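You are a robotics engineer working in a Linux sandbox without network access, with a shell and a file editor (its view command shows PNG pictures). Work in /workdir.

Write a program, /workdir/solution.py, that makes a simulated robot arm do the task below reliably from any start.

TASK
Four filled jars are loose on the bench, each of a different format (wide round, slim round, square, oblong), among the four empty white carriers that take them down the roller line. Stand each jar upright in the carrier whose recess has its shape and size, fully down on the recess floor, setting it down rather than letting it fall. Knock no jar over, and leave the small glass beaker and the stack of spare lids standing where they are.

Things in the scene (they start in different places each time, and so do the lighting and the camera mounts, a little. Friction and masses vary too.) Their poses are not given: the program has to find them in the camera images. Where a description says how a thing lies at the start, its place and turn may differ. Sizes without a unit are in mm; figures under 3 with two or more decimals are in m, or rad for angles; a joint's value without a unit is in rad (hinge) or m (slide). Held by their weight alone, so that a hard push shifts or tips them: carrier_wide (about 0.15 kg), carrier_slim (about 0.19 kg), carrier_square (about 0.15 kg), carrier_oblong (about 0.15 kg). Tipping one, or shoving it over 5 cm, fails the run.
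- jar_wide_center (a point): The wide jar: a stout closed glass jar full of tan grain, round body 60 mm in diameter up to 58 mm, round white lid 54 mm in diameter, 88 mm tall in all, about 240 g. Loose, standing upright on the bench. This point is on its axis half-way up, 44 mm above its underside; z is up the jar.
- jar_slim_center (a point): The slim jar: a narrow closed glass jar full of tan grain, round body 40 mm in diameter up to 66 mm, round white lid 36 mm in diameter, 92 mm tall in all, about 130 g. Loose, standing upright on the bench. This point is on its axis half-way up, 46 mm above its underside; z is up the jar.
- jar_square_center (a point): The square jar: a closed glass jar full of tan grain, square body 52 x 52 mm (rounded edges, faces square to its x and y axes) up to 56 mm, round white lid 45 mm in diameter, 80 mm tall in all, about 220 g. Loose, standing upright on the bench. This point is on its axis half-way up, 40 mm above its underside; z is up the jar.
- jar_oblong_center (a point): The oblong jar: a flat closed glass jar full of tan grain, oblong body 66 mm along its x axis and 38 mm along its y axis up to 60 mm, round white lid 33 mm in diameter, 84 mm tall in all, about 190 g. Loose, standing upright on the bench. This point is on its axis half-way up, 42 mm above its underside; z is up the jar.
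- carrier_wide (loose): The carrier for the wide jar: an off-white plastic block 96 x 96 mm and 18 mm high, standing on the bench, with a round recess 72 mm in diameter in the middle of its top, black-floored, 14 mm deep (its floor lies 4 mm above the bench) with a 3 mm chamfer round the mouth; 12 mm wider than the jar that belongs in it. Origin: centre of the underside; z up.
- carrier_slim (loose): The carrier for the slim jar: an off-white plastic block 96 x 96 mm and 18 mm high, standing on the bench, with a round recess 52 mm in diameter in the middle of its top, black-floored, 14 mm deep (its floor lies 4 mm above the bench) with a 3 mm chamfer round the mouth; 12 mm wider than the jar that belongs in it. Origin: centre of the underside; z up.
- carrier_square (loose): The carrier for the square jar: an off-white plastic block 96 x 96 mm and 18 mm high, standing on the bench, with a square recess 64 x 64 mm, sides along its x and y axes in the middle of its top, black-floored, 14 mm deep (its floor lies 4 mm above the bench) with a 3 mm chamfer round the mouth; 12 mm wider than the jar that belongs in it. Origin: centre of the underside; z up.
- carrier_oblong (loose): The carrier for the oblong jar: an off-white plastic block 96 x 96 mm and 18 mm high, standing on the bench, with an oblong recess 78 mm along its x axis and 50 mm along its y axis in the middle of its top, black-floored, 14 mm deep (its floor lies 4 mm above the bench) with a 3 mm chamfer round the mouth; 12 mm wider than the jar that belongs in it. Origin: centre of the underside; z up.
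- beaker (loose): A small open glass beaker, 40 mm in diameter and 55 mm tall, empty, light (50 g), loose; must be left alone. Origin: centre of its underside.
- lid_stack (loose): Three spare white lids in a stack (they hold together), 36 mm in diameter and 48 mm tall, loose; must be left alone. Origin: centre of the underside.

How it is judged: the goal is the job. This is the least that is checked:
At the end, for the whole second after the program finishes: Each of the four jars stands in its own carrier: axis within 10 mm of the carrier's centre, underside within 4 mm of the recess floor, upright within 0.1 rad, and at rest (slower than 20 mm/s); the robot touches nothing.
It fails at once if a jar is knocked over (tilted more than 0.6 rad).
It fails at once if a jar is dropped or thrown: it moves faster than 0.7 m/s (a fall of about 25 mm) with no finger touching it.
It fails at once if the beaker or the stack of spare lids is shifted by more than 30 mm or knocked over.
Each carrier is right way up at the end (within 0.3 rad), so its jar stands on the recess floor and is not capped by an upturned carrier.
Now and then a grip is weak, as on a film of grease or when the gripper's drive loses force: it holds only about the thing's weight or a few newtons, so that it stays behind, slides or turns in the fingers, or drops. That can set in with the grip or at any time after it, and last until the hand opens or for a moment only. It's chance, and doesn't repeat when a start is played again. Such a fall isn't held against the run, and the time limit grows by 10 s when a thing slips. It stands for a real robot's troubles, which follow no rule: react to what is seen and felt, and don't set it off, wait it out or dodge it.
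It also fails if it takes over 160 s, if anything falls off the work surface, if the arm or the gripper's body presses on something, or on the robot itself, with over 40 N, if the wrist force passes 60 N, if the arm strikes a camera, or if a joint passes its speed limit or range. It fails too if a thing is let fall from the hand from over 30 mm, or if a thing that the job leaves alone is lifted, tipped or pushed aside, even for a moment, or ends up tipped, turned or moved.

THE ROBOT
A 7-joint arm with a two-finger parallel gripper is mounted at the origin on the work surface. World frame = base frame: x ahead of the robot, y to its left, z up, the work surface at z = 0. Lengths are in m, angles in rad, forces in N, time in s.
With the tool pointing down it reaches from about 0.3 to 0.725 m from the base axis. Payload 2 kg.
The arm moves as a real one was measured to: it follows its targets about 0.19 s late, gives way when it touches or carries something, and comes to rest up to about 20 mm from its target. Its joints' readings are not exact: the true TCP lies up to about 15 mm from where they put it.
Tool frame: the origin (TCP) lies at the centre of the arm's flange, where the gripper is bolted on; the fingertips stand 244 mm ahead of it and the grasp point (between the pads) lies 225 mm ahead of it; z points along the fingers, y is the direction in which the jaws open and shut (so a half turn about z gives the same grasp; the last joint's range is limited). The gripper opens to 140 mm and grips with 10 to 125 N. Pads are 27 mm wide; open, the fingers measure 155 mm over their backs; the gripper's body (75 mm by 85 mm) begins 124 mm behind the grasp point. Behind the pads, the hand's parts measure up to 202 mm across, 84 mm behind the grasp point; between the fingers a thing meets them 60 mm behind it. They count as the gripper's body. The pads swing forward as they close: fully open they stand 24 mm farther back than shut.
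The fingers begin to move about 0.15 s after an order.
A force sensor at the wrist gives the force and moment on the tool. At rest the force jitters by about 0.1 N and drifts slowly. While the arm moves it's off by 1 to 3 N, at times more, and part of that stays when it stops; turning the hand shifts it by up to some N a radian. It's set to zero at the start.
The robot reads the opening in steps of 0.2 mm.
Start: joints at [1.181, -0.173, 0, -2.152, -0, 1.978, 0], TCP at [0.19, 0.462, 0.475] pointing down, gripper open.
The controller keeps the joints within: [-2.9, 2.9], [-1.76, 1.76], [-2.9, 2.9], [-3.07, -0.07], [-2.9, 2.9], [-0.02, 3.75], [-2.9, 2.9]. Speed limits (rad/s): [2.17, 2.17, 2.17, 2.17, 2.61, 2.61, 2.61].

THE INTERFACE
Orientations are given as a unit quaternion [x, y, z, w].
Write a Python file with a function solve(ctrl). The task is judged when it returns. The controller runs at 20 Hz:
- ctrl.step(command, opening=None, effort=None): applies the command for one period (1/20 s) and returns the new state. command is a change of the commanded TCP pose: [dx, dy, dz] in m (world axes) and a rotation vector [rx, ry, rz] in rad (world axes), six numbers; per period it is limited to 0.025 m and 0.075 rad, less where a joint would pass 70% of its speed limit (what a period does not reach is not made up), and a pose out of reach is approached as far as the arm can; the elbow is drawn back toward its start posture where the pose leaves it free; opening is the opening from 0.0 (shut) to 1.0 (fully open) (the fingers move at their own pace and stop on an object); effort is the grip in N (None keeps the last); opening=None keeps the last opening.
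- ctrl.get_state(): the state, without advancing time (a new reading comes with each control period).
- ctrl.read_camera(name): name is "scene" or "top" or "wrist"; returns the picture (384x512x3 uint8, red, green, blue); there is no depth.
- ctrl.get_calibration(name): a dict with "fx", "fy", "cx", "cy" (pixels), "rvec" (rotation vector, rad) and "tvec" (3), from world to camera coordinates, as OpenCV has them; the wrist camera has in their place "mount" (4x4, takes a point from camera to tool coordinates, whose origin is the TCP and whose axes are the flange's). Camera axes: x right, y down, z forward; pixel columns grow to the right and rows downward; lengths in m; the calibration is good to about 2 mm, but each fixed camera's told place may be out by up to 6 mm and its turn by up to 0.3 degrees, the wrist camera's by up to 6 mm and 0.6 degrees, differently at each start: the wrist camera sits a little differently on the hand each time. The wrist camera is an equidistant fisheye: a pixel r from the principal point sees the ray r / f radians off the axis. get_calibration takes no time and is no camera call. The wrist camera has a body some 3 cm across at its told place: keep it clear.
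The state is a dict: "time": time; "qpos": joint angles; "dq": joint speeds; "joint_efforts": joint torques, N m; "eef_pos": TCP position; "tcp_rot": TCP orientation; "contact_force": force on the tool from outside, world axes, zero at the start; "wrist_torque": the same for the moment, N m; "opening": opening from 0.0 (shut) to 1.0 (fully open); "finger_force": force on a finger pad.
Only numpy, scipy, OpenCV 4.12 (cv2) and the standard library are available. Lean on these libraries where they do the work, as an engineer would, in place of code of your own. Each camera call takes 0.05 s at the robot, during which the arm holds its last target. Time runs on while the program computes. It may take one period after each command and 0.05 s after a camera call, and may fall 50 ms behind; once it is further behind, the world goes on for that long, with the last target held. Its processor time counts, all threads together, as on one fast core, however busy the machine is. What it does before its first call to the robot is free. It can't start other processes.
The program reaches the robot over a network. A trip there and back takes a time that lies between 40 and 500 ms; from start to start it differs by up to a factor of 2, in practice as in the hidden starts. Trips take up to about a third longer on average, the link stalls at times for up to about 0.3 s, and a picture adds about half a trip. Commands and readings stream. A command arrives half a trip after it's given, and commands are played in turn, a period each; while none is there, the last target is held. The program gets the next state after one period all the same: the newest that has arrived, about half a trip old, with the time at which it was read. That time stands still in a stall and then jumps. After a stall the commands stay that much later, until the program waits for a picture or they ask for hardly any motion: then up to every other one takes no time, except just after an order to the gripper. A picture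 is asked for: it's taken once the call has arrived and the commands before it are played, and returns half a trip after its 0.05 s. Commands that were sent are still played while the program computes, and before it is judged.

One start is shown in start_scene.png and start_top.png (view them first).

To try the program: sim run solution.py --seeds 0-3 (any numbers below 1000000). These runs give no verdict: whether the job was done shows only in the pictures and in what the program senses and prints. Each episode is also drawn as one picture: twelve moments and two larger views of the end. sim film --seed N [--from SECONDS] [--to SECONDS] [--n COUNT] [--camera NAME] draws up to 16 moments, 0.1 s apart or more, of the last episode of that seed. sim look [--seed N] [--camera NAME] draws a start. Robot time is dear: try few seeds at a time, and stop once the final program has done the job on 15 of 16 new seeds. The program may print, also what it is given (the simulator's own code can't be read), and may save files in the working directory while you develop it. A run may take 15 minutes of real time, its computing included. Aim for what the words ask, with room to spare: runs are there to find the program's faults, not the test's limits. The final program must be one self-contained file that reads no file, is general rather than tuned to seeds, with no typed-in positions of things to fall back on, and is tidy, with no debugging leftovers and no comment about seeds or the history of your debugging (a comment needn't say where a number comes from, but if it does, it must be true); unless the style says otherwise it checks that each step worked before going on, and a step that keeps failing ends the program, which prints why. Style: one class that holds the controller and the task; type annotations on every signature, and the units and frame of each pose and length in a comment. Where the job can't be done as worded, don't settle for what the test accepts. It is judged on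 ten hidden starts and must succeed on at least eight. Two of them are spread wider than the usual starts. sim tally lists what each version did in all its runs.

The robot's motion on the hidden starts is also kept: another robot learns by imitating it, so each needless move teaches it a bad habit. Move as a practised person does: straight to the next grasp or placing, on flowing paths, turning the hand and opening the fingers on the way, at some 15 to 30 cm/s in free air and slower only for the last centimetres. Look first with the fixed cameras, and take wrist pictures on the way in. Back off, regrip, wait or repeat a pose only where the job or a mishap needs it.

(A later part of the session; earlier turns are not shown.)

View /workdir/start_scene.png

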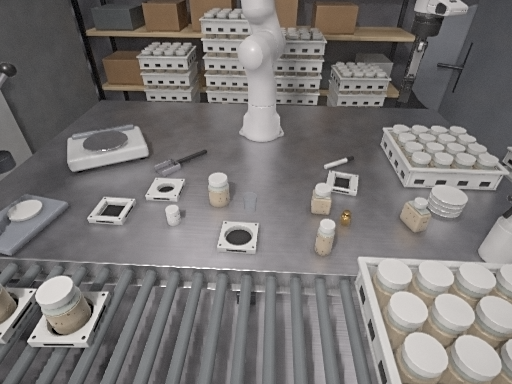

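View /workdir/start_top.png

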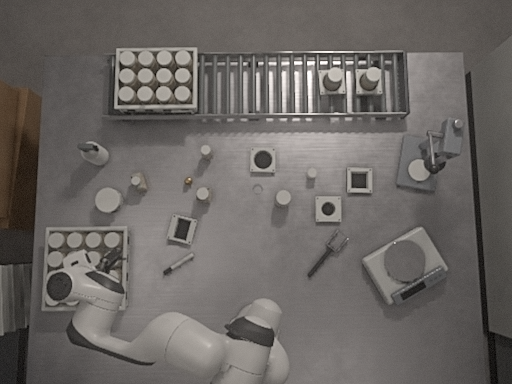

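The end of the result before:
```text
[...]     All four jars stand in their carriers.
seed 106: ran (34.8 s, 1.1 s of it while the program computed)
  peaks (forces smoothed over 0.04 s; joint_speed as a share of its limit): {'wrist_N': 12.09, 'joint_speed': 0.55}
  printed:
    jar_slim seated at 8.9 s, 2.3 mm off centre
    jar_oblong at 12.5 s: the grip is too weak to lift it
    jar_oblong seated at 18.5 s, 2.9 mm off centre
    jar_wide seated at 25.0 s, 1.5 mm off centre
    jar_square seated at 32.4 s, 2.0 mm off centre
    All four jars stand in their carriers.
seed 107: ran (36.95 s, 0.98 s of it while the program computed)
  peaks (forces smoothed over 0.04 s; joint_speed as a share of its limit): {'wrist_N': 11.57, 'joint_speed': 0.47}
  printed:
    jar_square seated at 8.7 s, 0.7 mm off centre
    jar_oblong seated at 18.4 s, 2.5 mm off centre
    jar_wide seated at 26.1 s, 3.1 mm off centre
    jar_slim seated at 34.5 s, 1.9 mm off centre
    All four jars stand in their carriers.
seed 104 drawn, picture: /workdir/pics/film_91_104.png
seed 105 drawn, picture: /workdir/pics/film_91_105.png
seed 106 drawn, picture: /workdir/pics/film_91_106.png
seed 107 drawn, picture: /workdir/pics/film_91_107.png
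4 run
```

```bash
cd /workdir && sim run solution.py --seeds 108-111; cat > dev/ends.py <<'E'
import sys,glob,cv2,numpy as np,os
ims=[]
for n in sys.argv[1:]:
    f=max(glob.glob(f'pics/film_*_{n}.png'),key=os.path.getmtime);im=cv2.imread(f)
    r=np.hstack([im[675:,:600],cv2.resize(im[800:1025,740:1080],(680,450),interpolation=cv2.INTER_CUBIC),cv2.resize(im[500:630,920:1180],(900,450),interpolation=cv2.INTER_CUBIC)])
    cv2.putText(r,n,(10,40),0,1,(0,255,255),2);ims.append(r)
cv2.imwrite('pics/ends.png',np.vstack(ims))
E
python3 dev/ends.py 104 105 106 107
```

View /workdir/pics/ends.png

```text
seed 108: ran (36.5 s, 1.01 s of it while the program computed)
  peaks (forces smoothed over 0.04 s; joint_speed as a share of its limit): {'wrist_N': 7.68, 'joint_speed': 0.51}
  printed:
    jar_oblong seated at 8.8 s, 2.3 mm off centre
    jar_square at 13.2 s: the grip is too weak to lift it
    jar_square seated at 19.0 s, 4.3 mm off centre
    jar_wide seated at 26.5 s, 1.9 mm off centre
    jar_slim seated at 34.1 s, 3.2 mm off centre
    All four jars stand in their carriers.
seed 109: ran (37.04 s, 1.18 s of it while the program computed)
  peaks (forces smoothed over 0.04 s; joint_speed as a share of its limit): {'wrist_N': 8.74, 'joint_speed': 0.38}
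  printed:
    jar_square at 5.8 s: the grip is too weak to lift it
    jar_square seated at 10.7 s, 3.4 mm off centre
    jar_oblong at 14.7 s: the grip is too weak to lift it
    jar_oblong seated at 21.7 s, 2.4 mm off centre
    jar_wide seated at 28.3 s, 3.1 mm off centre
    jar_slim seated at 34.6 s, 3.6 mm off centre
    All four jars stand in their carriers.
seed 110: ran (33.34 s, 1.09 s of it while the program computed)
  peaks (forces smoothed over 0.04 s; joint_speed as a share of its limit): {'wrist_N': 10.51, 'joint_speed': 0.53}
  printed:
    jar_wide seated at 9.4 s, 1.4 mm off centre
    jar_oblong seated at 16.2 s, 2.5 mm off centre
    jar_slim seated at 22.8 s, 1.3 mm off centre
    jar_square seated at 30.9 s, 1.8 mm off centre
    All four jars stand in their carriers.
seed 111: ran (35.24 s, 1.15 s of it while the program computed)
  peaks (forces smoothed over 0.04 s; joint_speed as a share of its limit): {'wrist_N': 7.35, 'joint_speed': 0.54}
  printed:
    jar_slim seated at 10.6 s, 1.4 mm off centre
    jar_wide seated at 17.2 s, 1.7 mm off centre
    jar_square seated at 25.2 s, 3.0 mm off centre
    jar_oblong seated at 32.8 s, 1.8 mm off centre
    All four jars stand in their carriers.
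seed 108 drawn, picture: /workdir/pics/film_95_108.png
seed 109 drawn, picture: /workdir/pics/film_95_109.png
seed 110 drawn, picture: /workdir/pics/film_95_110.png
seed 111 drawn, picture: /workdir/pics/film_95_111.png
4 run
```

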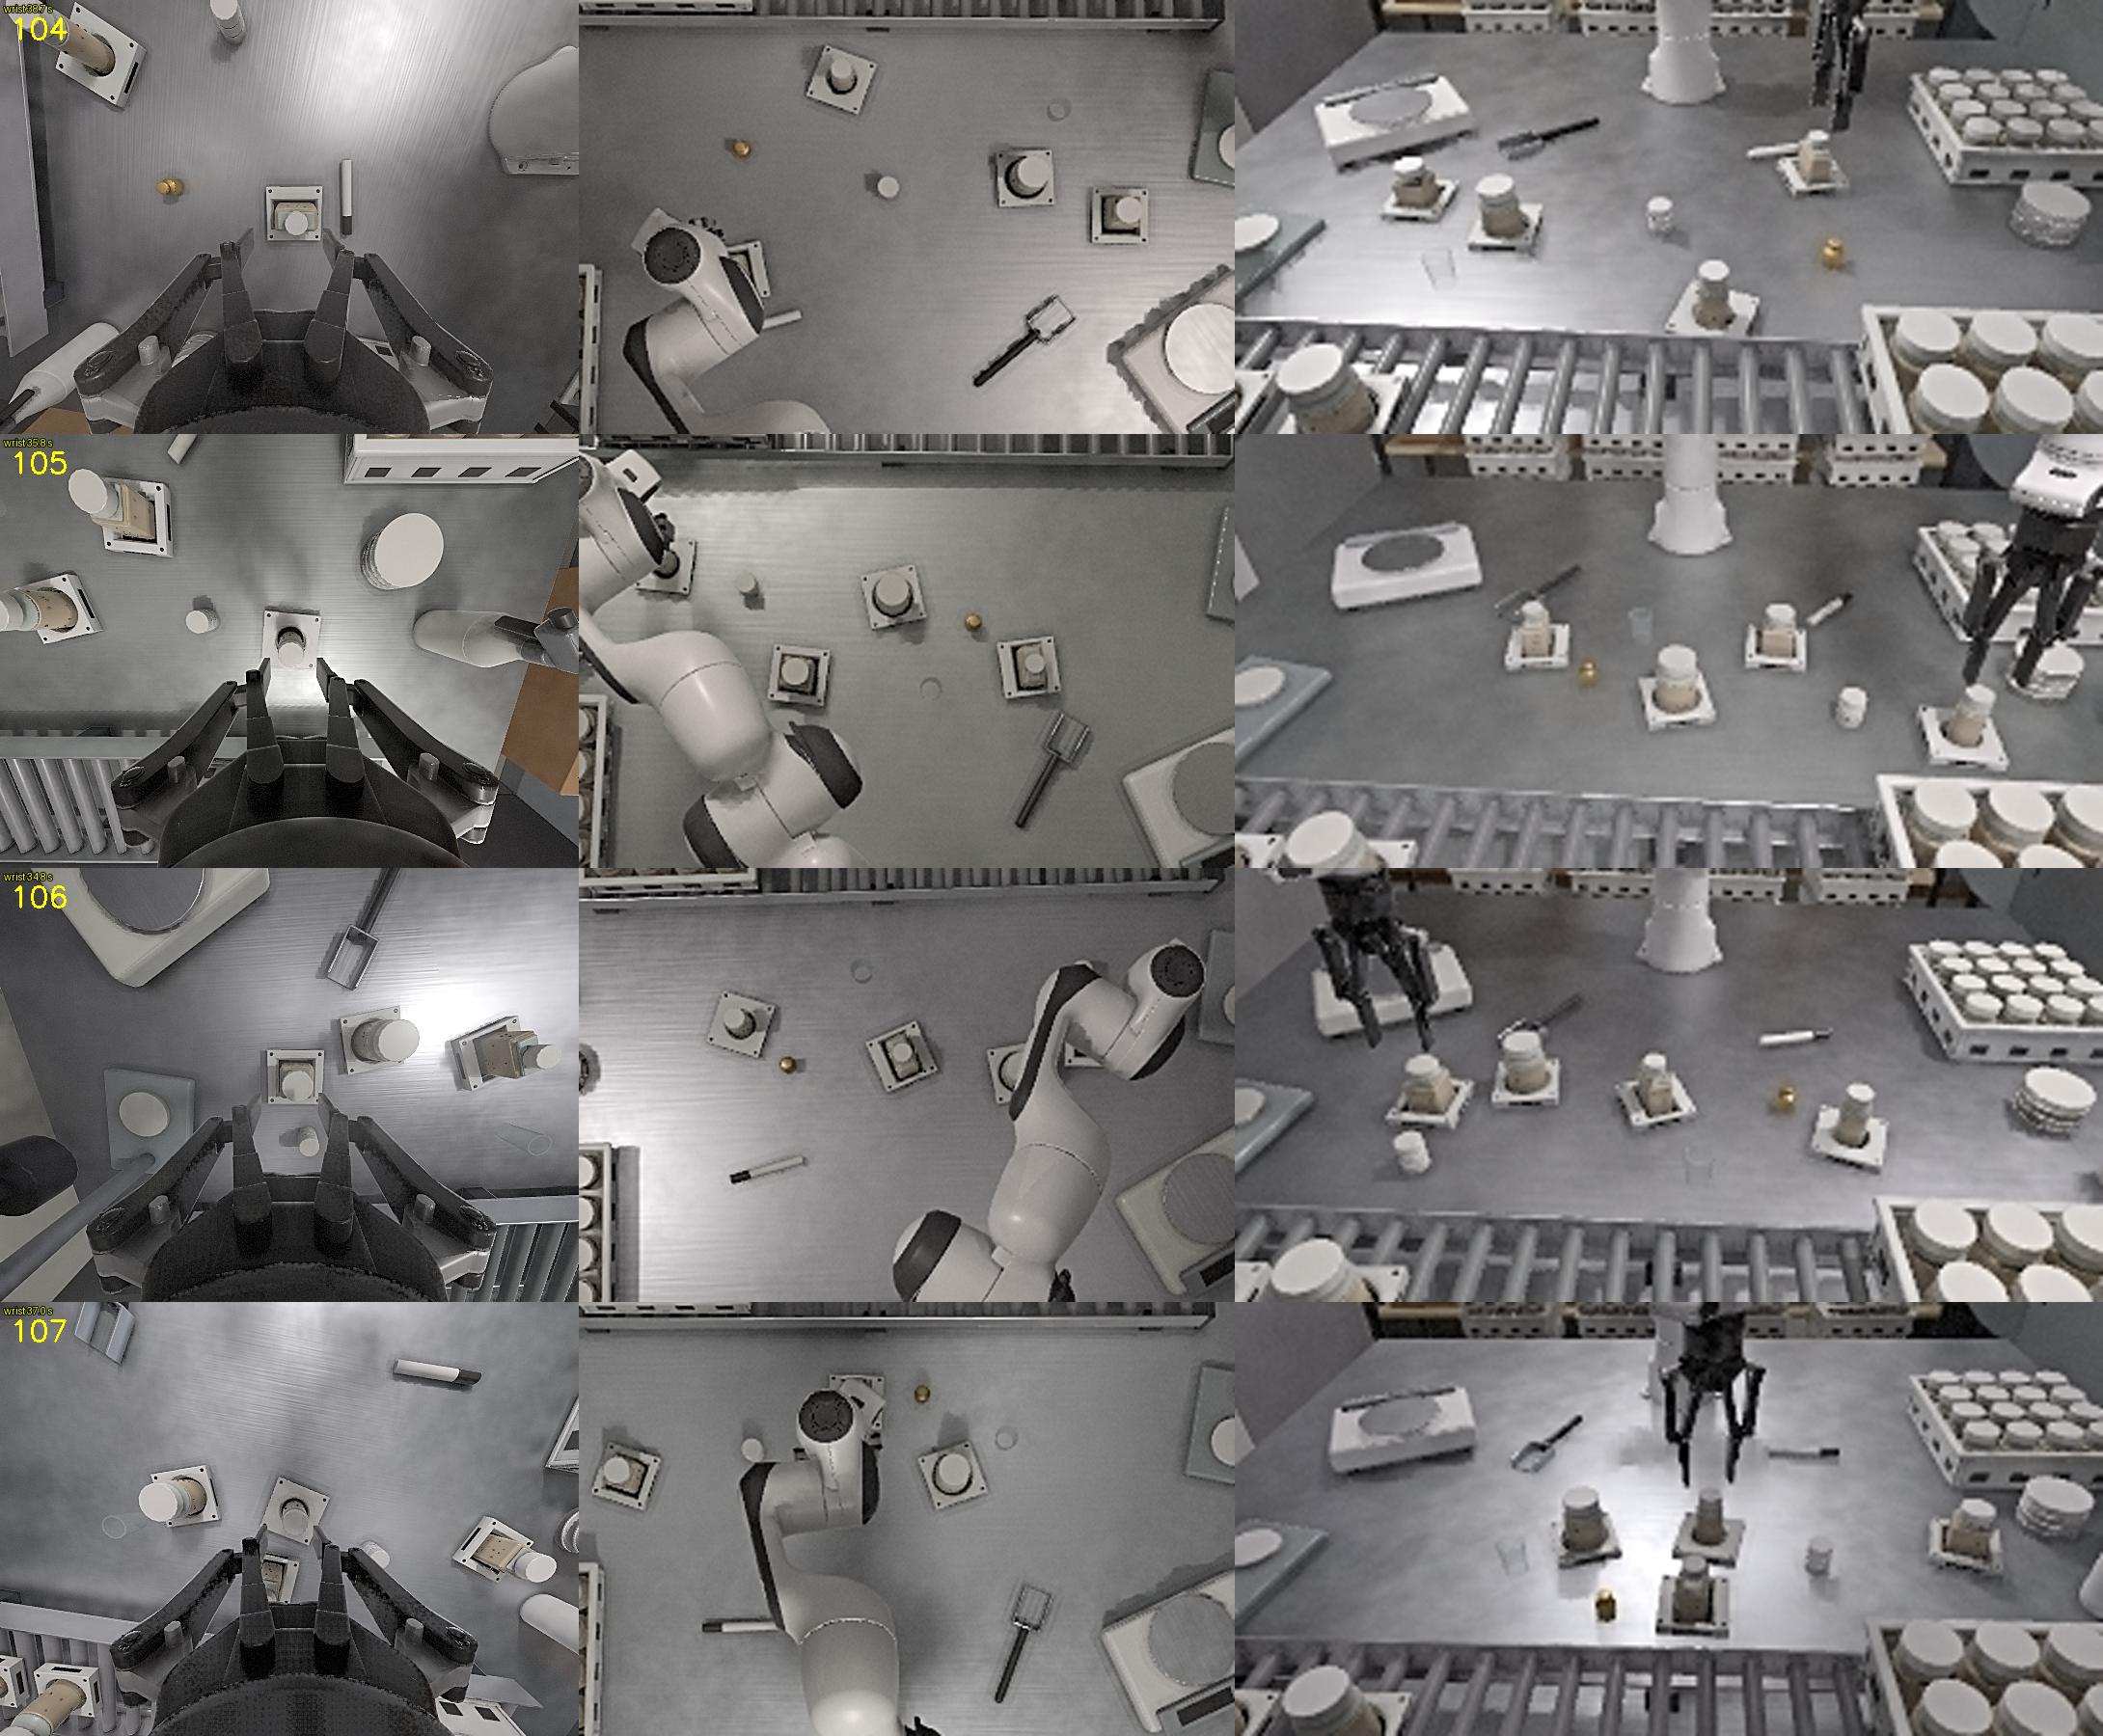

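```bash
cd /workdir && sim run solution.py --seeds 112-115; python3 dev/ends.py 108 109 110 111
```

View /workdir/pics/ends.png

```text
seed 112: ran (35.58 s, 1.12 s of it while the program computed)
  peaks (forces smoothed over 0.04 s; joint_speed as a share of its limit): {'wrist_N': 7.62, 'joint_speed': 0.47}
  printed:
    jar_wide seated at 8.7 s, 1.2 mm off centre
    jar_slim seated at 16.2 s, 1.3 mm off centre
    jar_square seated at 22.8 s, 3.5 mm off centre
    jar_oblong seated at 33.2 s, 3.8 mm off centre
    All four jars stand in their carriers.
seed 113: ran (34.73 s, 1.04 s of it while the program computed)
  peaks (forces smoothed over 0.04 s; joint_speed as a share of its limit): {'wrist_N': 8.15, 'joint_speed': 0.52}
  printed:
    jar_square seated at 9.1 s, 2.1 mm off centre
    jar_slim seated at 16.3 s, 3.6 mm off centre
    jar_oblong seated at 25.3 s, 2.0 mm off centre
    jar_wide seated at 32.3 s, 1.1 mm off centre
    All four jars stand in their carriers.
seed 114: ran (37.03 s, 0.97 s of it while the program computed)
  peaks (forces smoothed over 0.04 s; joint_speed as a share of its limit): {'wrist_N': 9.47, 'joint_speed': 0.45}
  printed:
    jar_wide seated at 12.4 s, 3.8 mm off centre
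    jar_square seated at 19.8 s, 1.8 mm off centre
    jar_oblong seated at 27.5 s, 5.2 mm off centre
    jar_slim seated at 34.6 s, 0.3 mm off centre
    All four jars stand in their carriers.
seed 115: ran (37.31 s, 1.11 s of it while the program computed)
  peaks (forces smoothed over 0.04 s; joint_speed as a share of its limit): {'wrist_N': 8.81, 'joint_speed': 0.53}
  printed:
    jar_oblong seated at 10.2 s, 2.7 mm off centre
    jar_slim seated at 18.0 s, 1.6 mm off centre
    jar_wide seated at 25.6 s, 1.2 mm off centre
    jar_square seated at 35.0 s, 1.4 mm off centre
    All four jars stand in their carriers.
seed 112 drawn, picture: /workdir/pics/film_99_112.png
seed 113 drawn, picture: /workdir/pics/film_99_113.png
seed 114 drawn, picture: /workdir/pics/film_99_114.png
seed 115 drawn, picture: /workdir/pics/film_99_115.png
4 run
```

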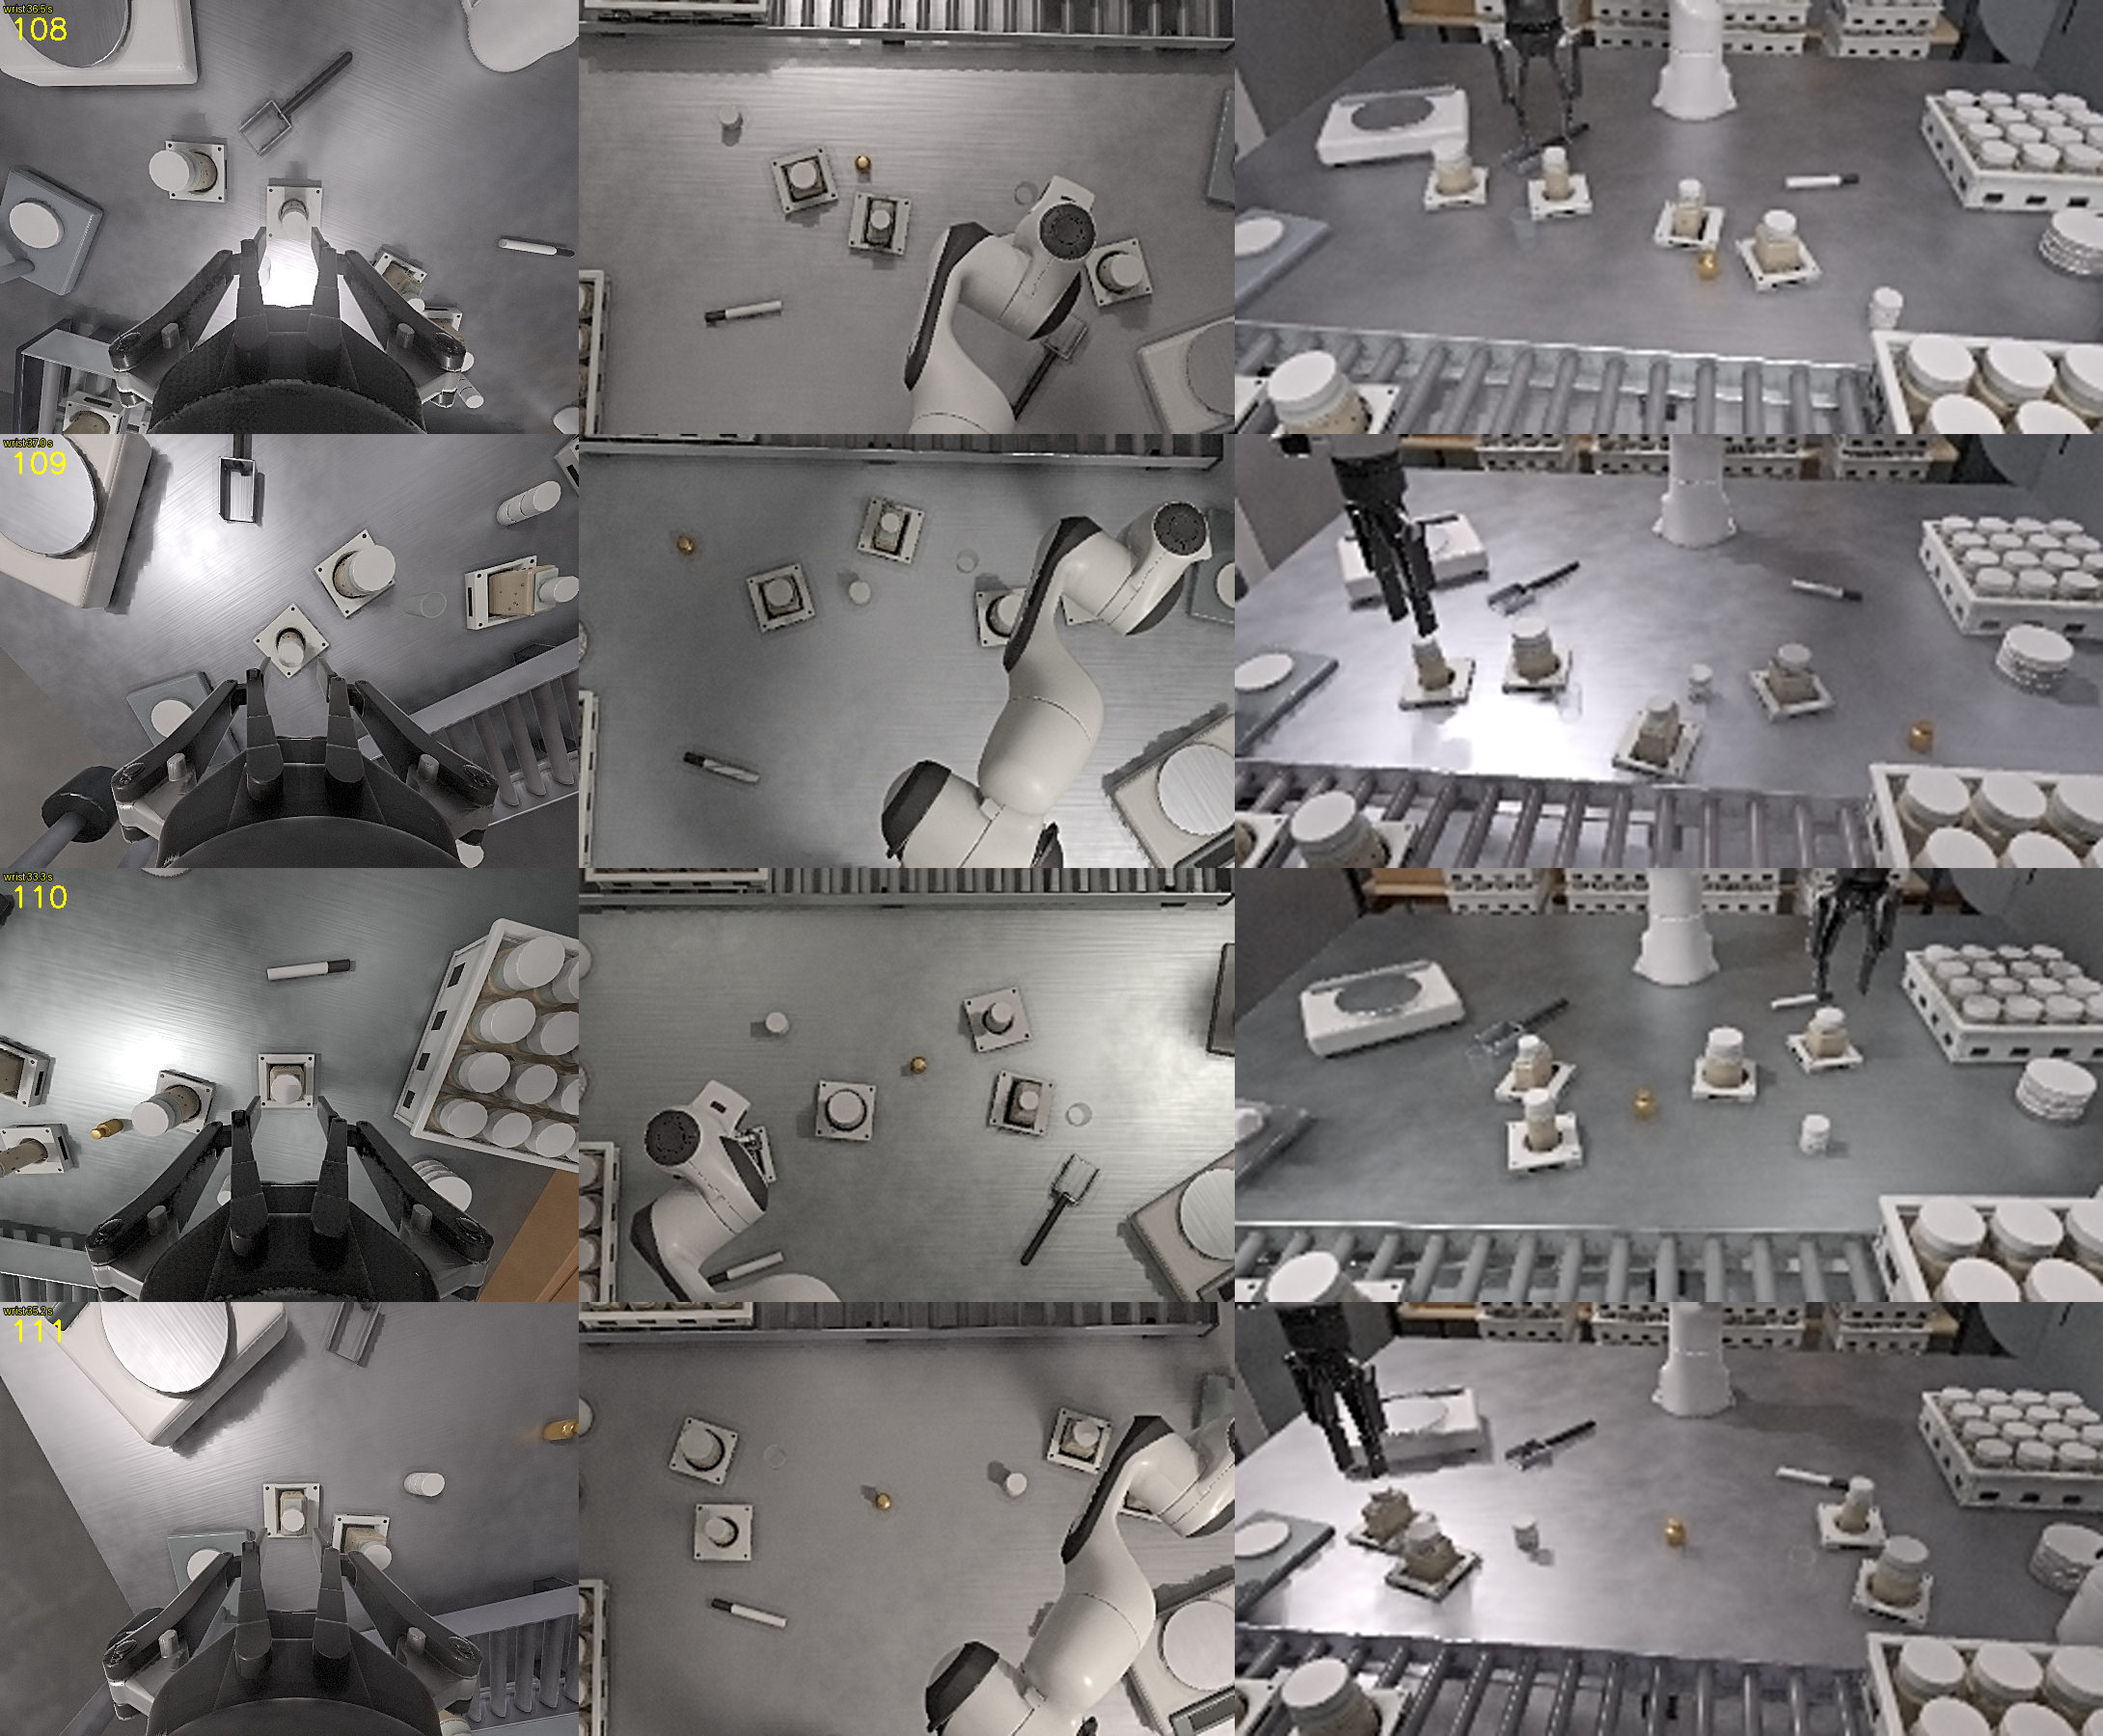

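```bash
cd /workdir && sim run solution.py --seeds 116-119; python3 dev/ends.py 112 113 114 115
```

View /workdir/pics/ends.png

```text
seed 116: ran (34.69 s, 1.02 s of it while the program computed)
  peaks (forces smoothed over 0.04 s; joint_speed as a share of its limit): {'wrist_N': 11.32, 'joint_speed': 0.54}
  printed:
    jar_slim seated at 9.8 s, 1.1 mm off centre
    jar_oblong seated at 17.1 s, 1.4 mm off centre
    jar_square seated at 25.0 s, 4.3 mm off centre
    jar_wide seated at 32.3 s, 2.7 mm off centre
    All four jars stand in their carriers.
seed 117: ran (35.63 s, 1.04 s of it while the program computed)
  peaks (forces smoothed over 0.04 s; joint_speed as a share of its limit): {'wrist_N': 8.7, 'joint_speed': 0.33}
  printed:
    jar_oblong seated at 10.8 s, 3.8 mm off centre
    jar_slim seated at 18.2 s, 1.9 mm off centre
    jar_wide seated at 25.7 s, 1.4 mm off centre
    jar_square seated at 33.2 s, 1.8 mm off centre
    All four jars stand in their carriers.
seed 118: ran (34.22 s, 1.18 s of it while the program computed)
  peaks (forces smoothed over 0.04 s; joint_speed as a share of its limit): {'wrist_N': 8.27, 'joint_speed': 0.39}
  printed:
    jar_slim seated at 8.7 s, 0.9 mm off centre
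    jar_square seated at 16.3 s, 3.4 mm off centre
    jar_wide seated at 23.1 s, 0.6 mm off centre
    jar_oblong seated at 31.9 s, 3.4 mm off centre
    All four jars stand in their carriers.
seed 119: ran (37.73 s, 1.06 s of it while the program computed)
  peaks (forces smoothed over 0.04 s; joint_speed as a share of its limit): {'wrist_N': 10.56, 'joint_speed': 0.48}
  printed:
    jar_wide seated at 10.7 s, 2.9 mm off centre
    jar_oblong seated at 17.9 s, 3.4 mm off centre
    jar_slim at 22.1 s: the grip is too weak to lift it
    jar_slim seated at 27.9 s, 2.3 mm off centre
    jar_square seated at 35.3 s, 2.9 mm off centre
    All four jars stand in their carriers.
seed 116 drawn, picture: /workdir/pics/film_103_116.png
seed 117 drawn, picture: /workdir/pics/film_103_117.png
seed 118 drawn, picture: /workdir/pics/film_103_118.png
seed 119 drawn, picture: /workdir/pics/film_103_119.png
4 run
```

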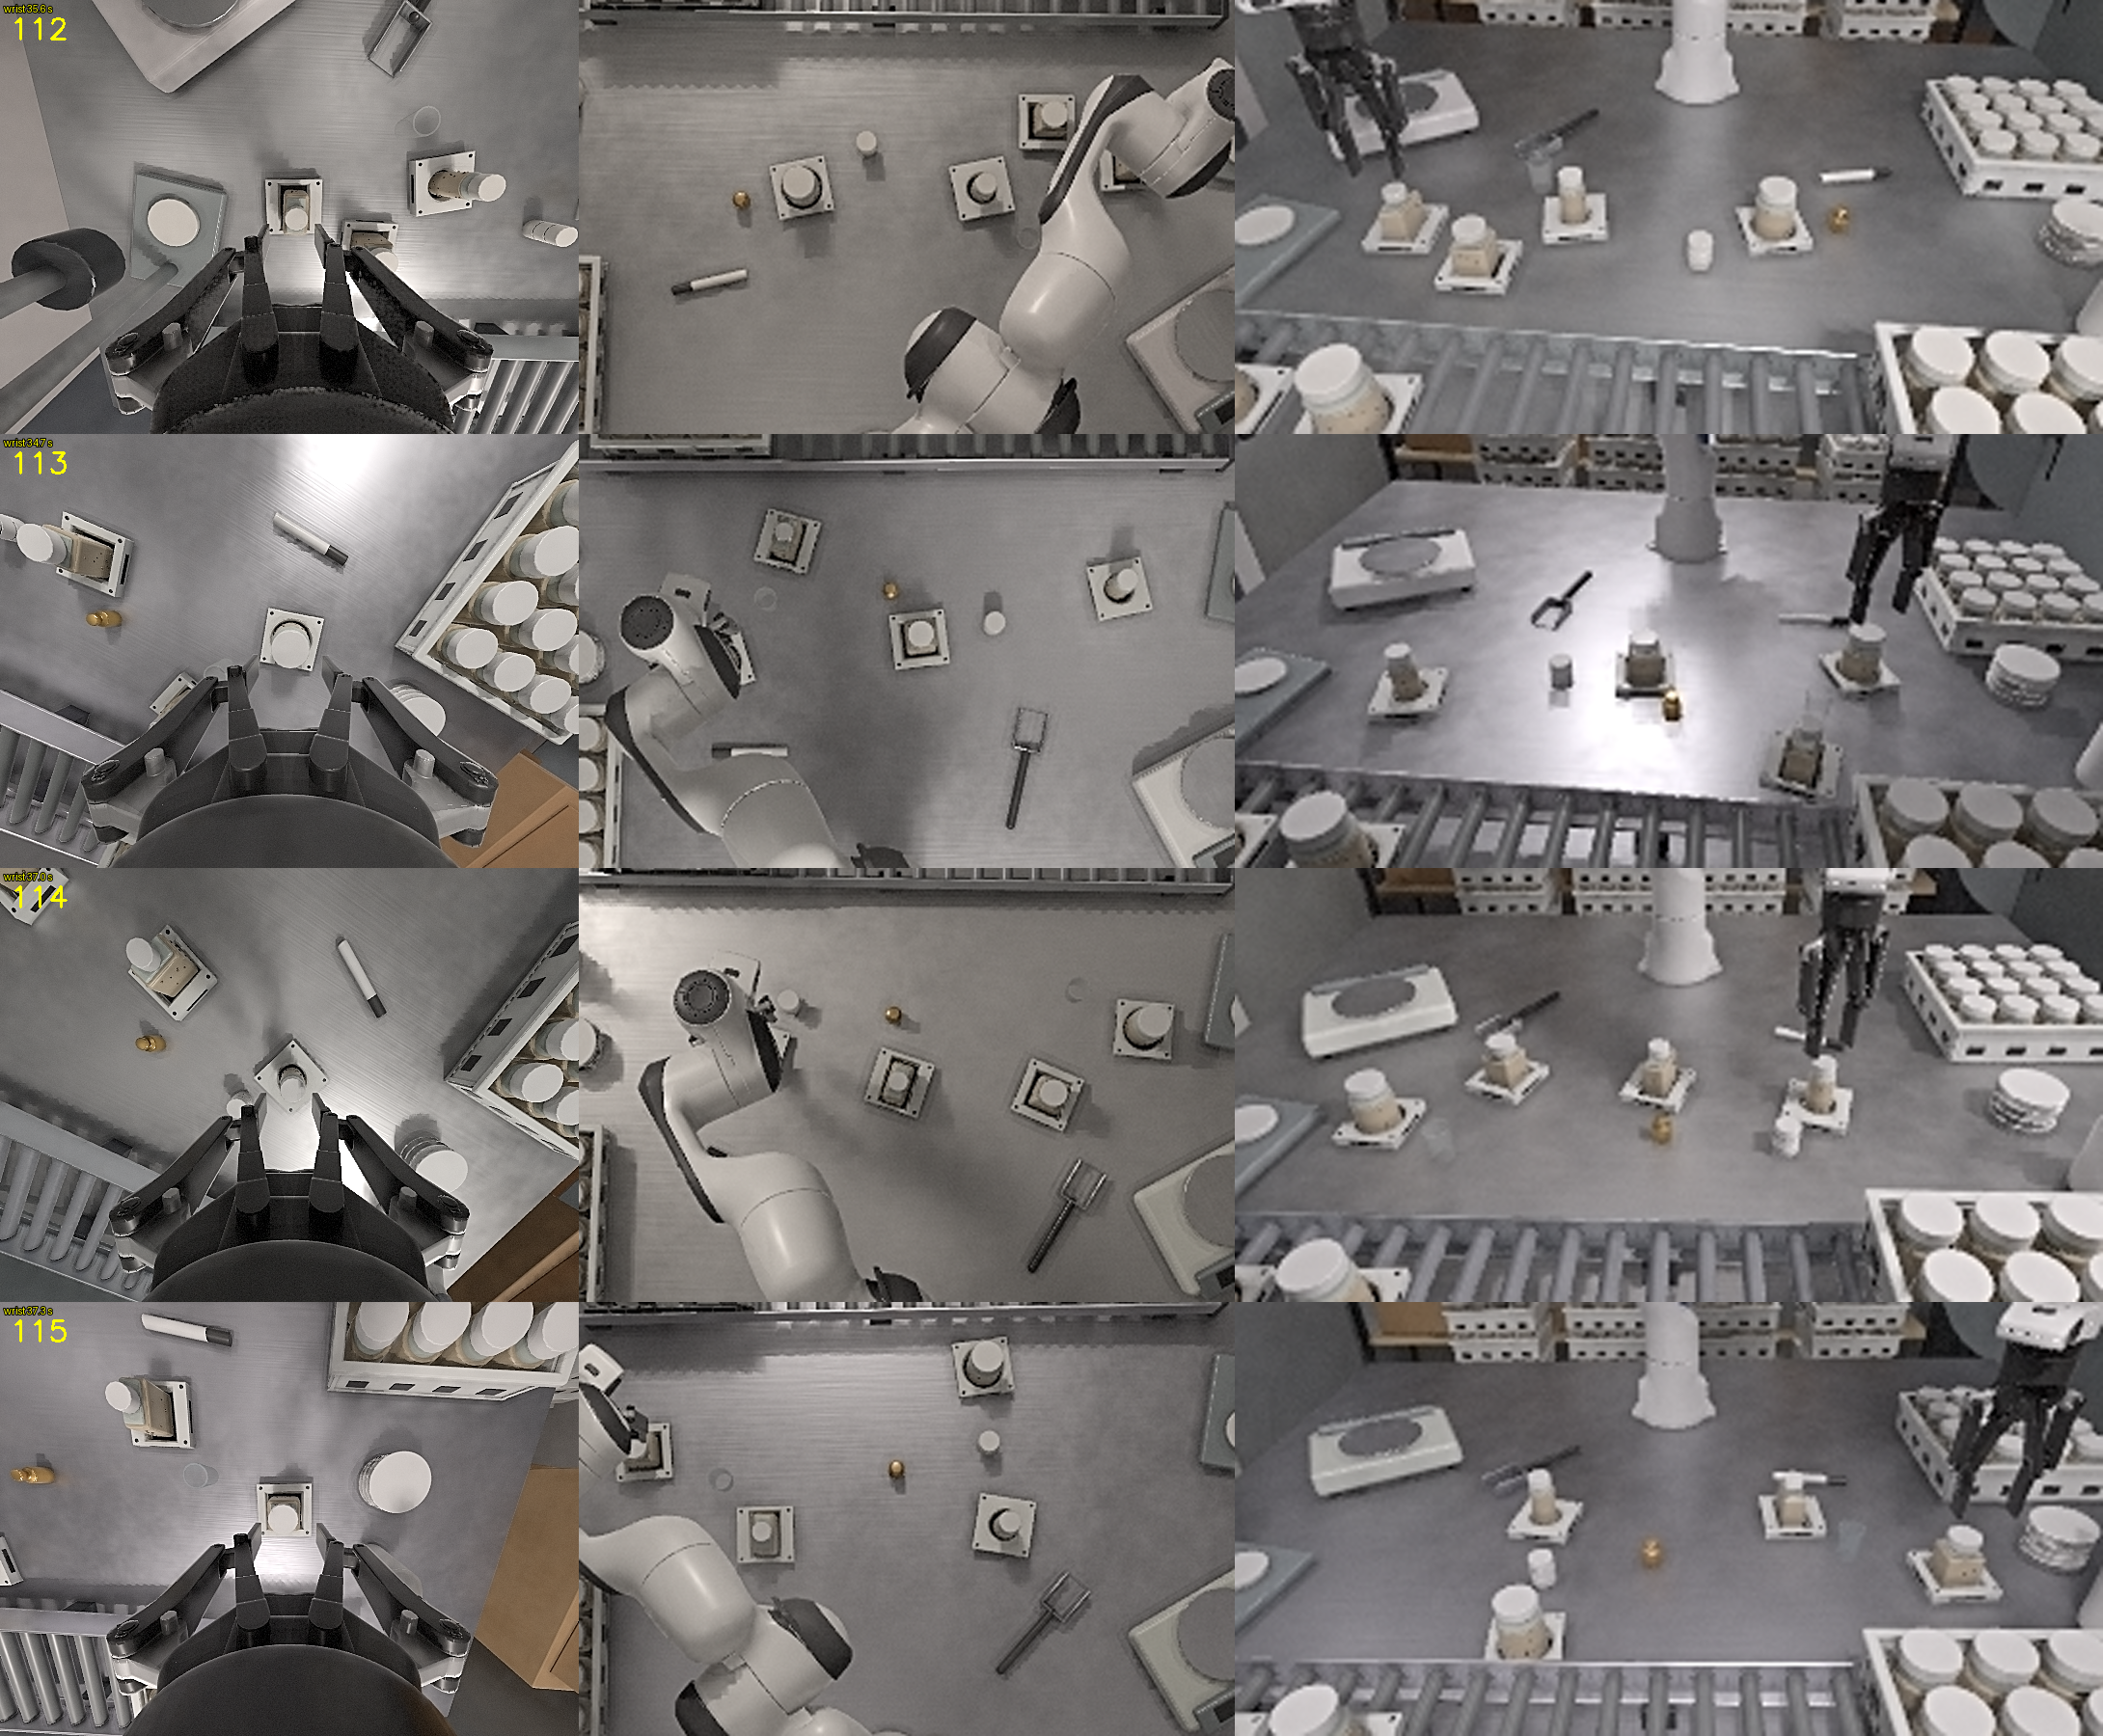

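```bash
cd /workdir && python3 dev/ends.py 116 117 118 119; sim tally
```

View /workdir/pics/ends.png

```text
versions 1-2: 3 runs
version 3, dev/probe.py: 57 runs, on seeds 2-17,24-63,102; peak wrist force 0 N, highest fall 0 mm, largest shift of a thing to be left alone 0 mm
version 4, dev/run.py: 1 runs, on seeds 0; peak wrist force 10 N, highest fall 0 mm, largest shift of a thing to be left alone 0 mm
version 5, dev/run.py: 3 runs, on seeds 0-2; peak wrist force 15 N, highest fall 0 mm, largest shift of a thing to be left alone 0 mm
version 6, dev/run.py: 4 runs, on seeds 3-6; peak wrist force 9 N, highest fall 0 mm, largest shift of a thing to be left alone 0 mm
version 7, dev/run.py: 3 runs, on seeds 7-9; peak wrist force 6 N, highest fall 56 mm, largest shift of a thing to be left alone 0 mm
version 8, dev/run.py: 4 runs, on seeds 7-10; peak wrist force 11 N, highest fall 0 mm, largest shift of a thing to be left alone 0 mm
version 9, dev/run.py: 2 runs, on seeds 11-12; peak wrist force 8 N, highest fall 33 mm, largest shift of a thing to be left alone 0 mm
version 10, dev/run.py: 2 runs, on seeds 12-13; peak wrist force 16 N, highest fall 0 mm, largest shift of a thing to be left alone 0 mm
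version 11, dev/run.py: 2 runs, on seeds 12-13; peak wrist force 15 N, highest fall 0 mm, largest shift of a thing to be left alone 0 mm
version 12, dev/run.py: 2 runs, on seeds 13-14; peak wrist force 16 N, highest fall 0 mm, largest shift of a thing to be left alone 0 mm
version 13, solution.py: 4 runs, on seeds 100-103; peak wrist force 13 N, highest fall 0 mm, largest shift of a thing to be left alone 0 mm
version 14, solution.py as it stands: 16 runs, on seeds 104-119; peak wrist force 12 N, highest fall 0 mm, largest shift of a thing to be left alone 0 mm
```

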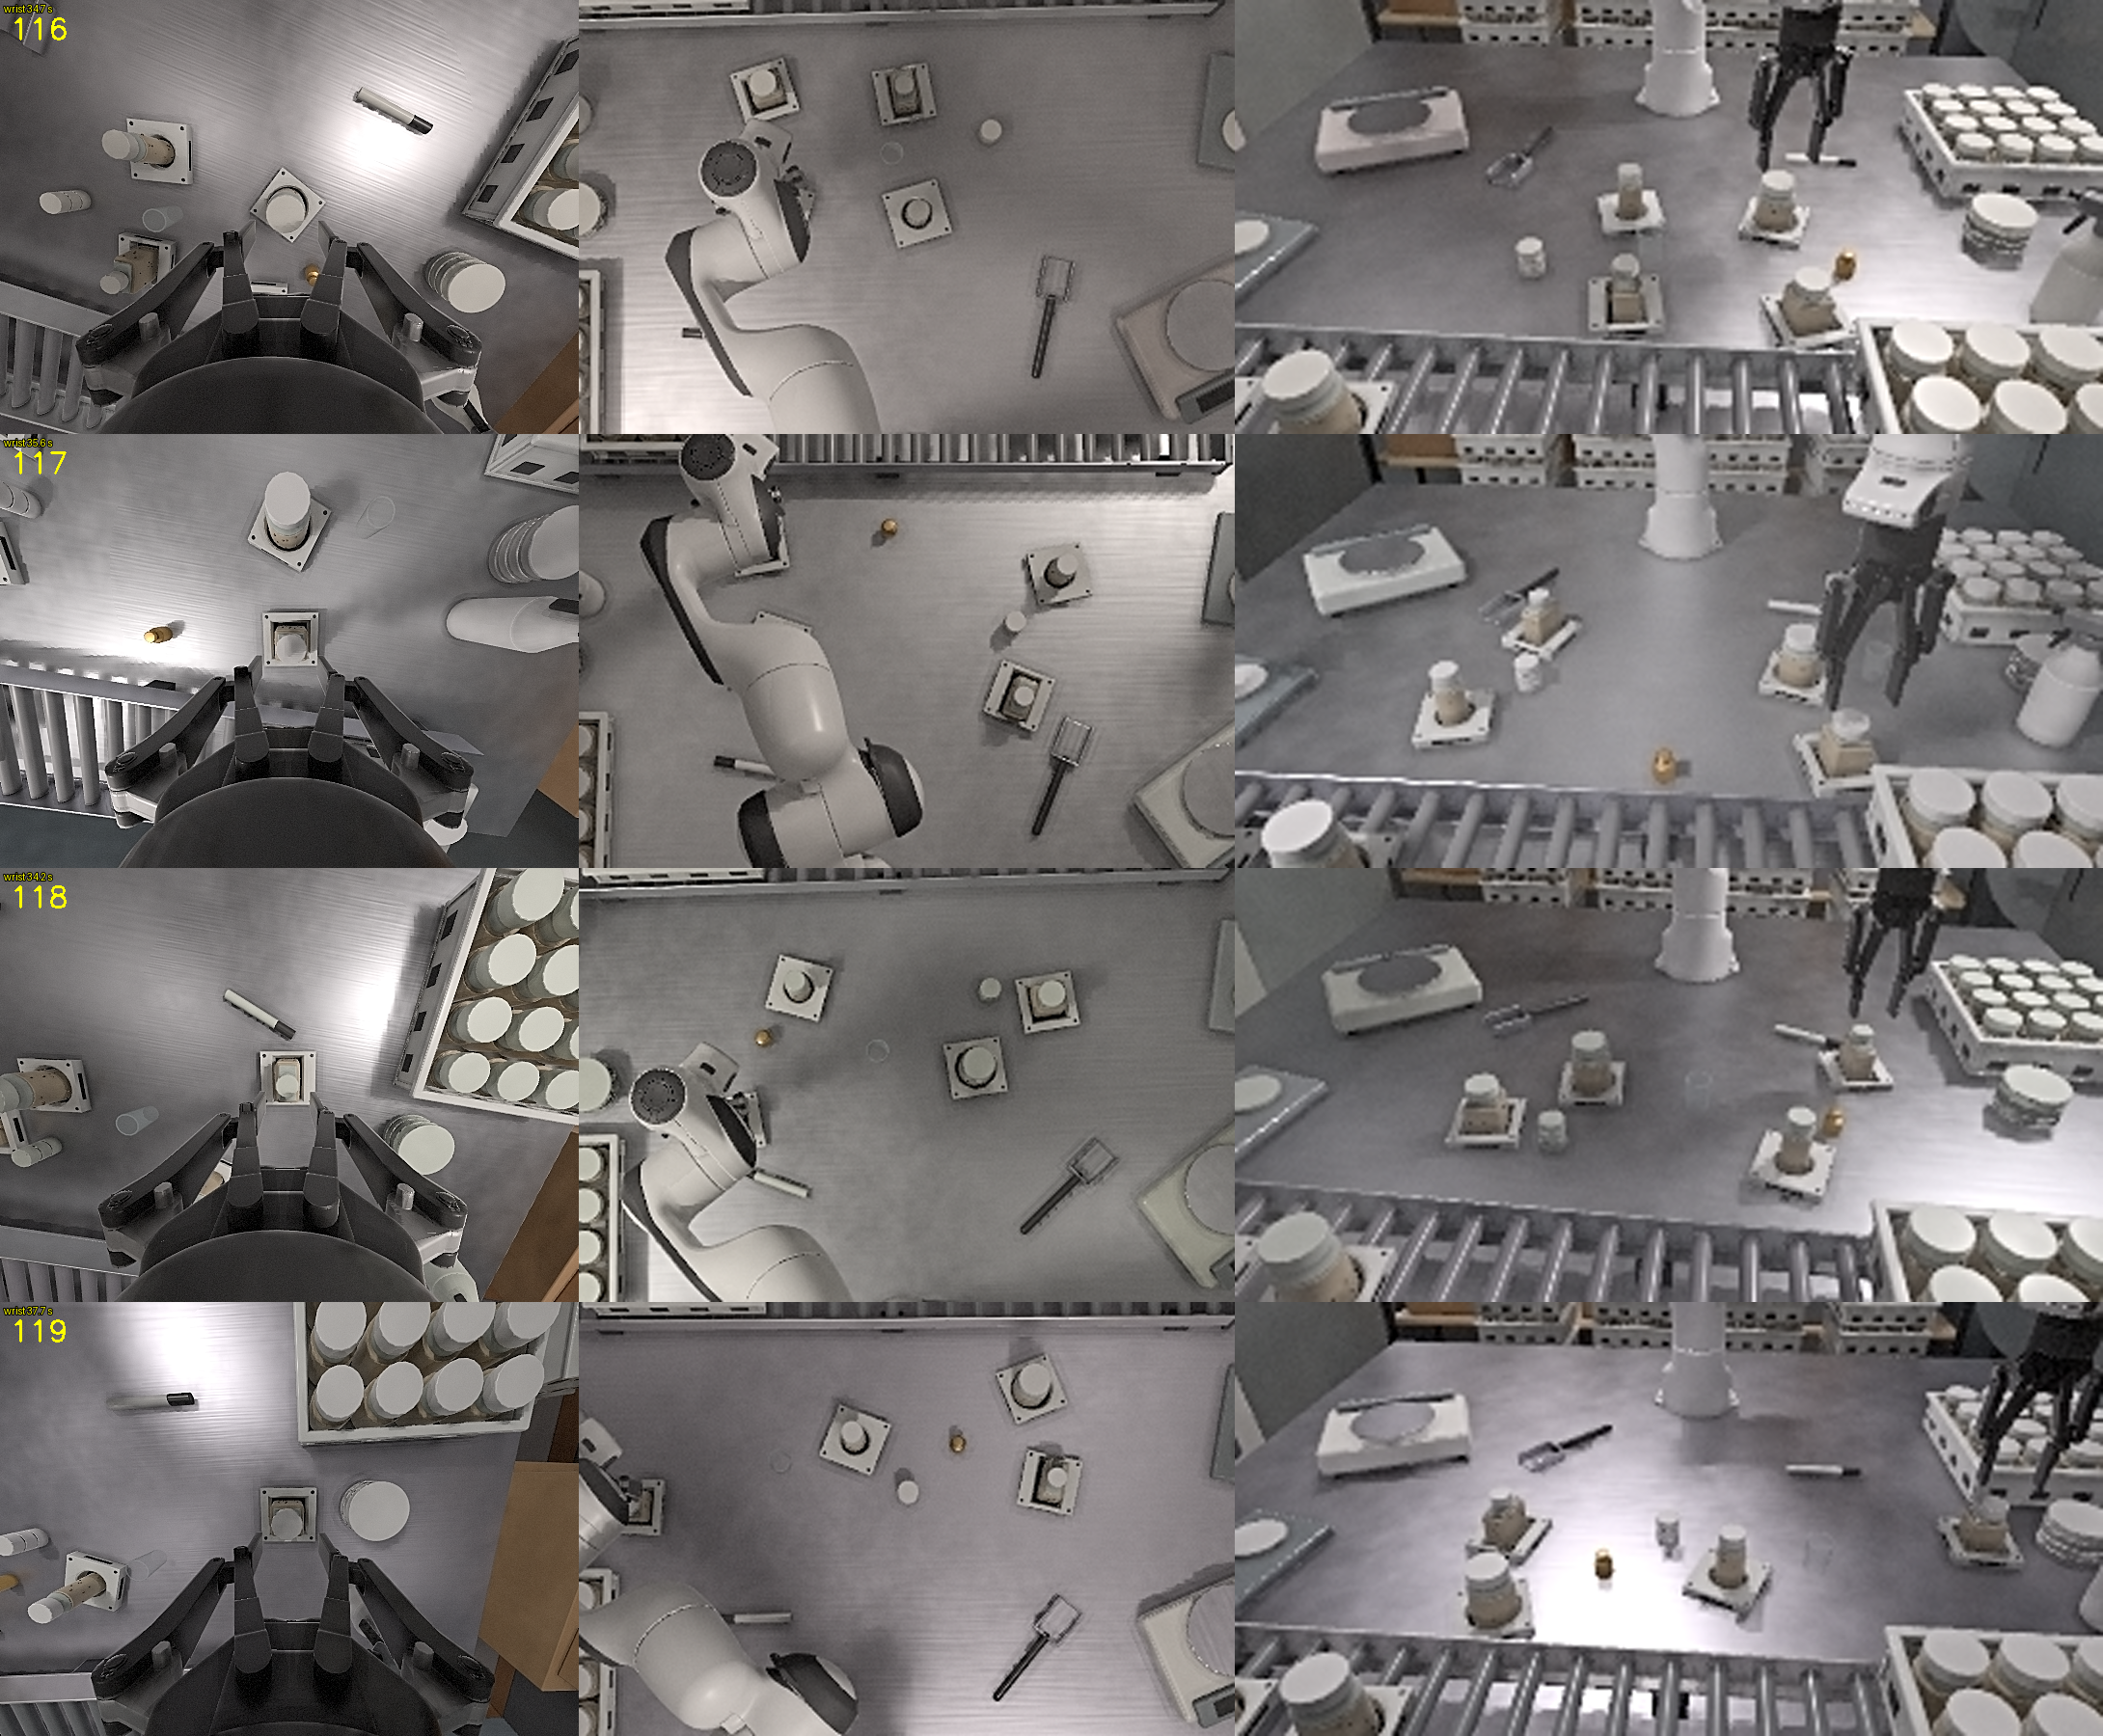

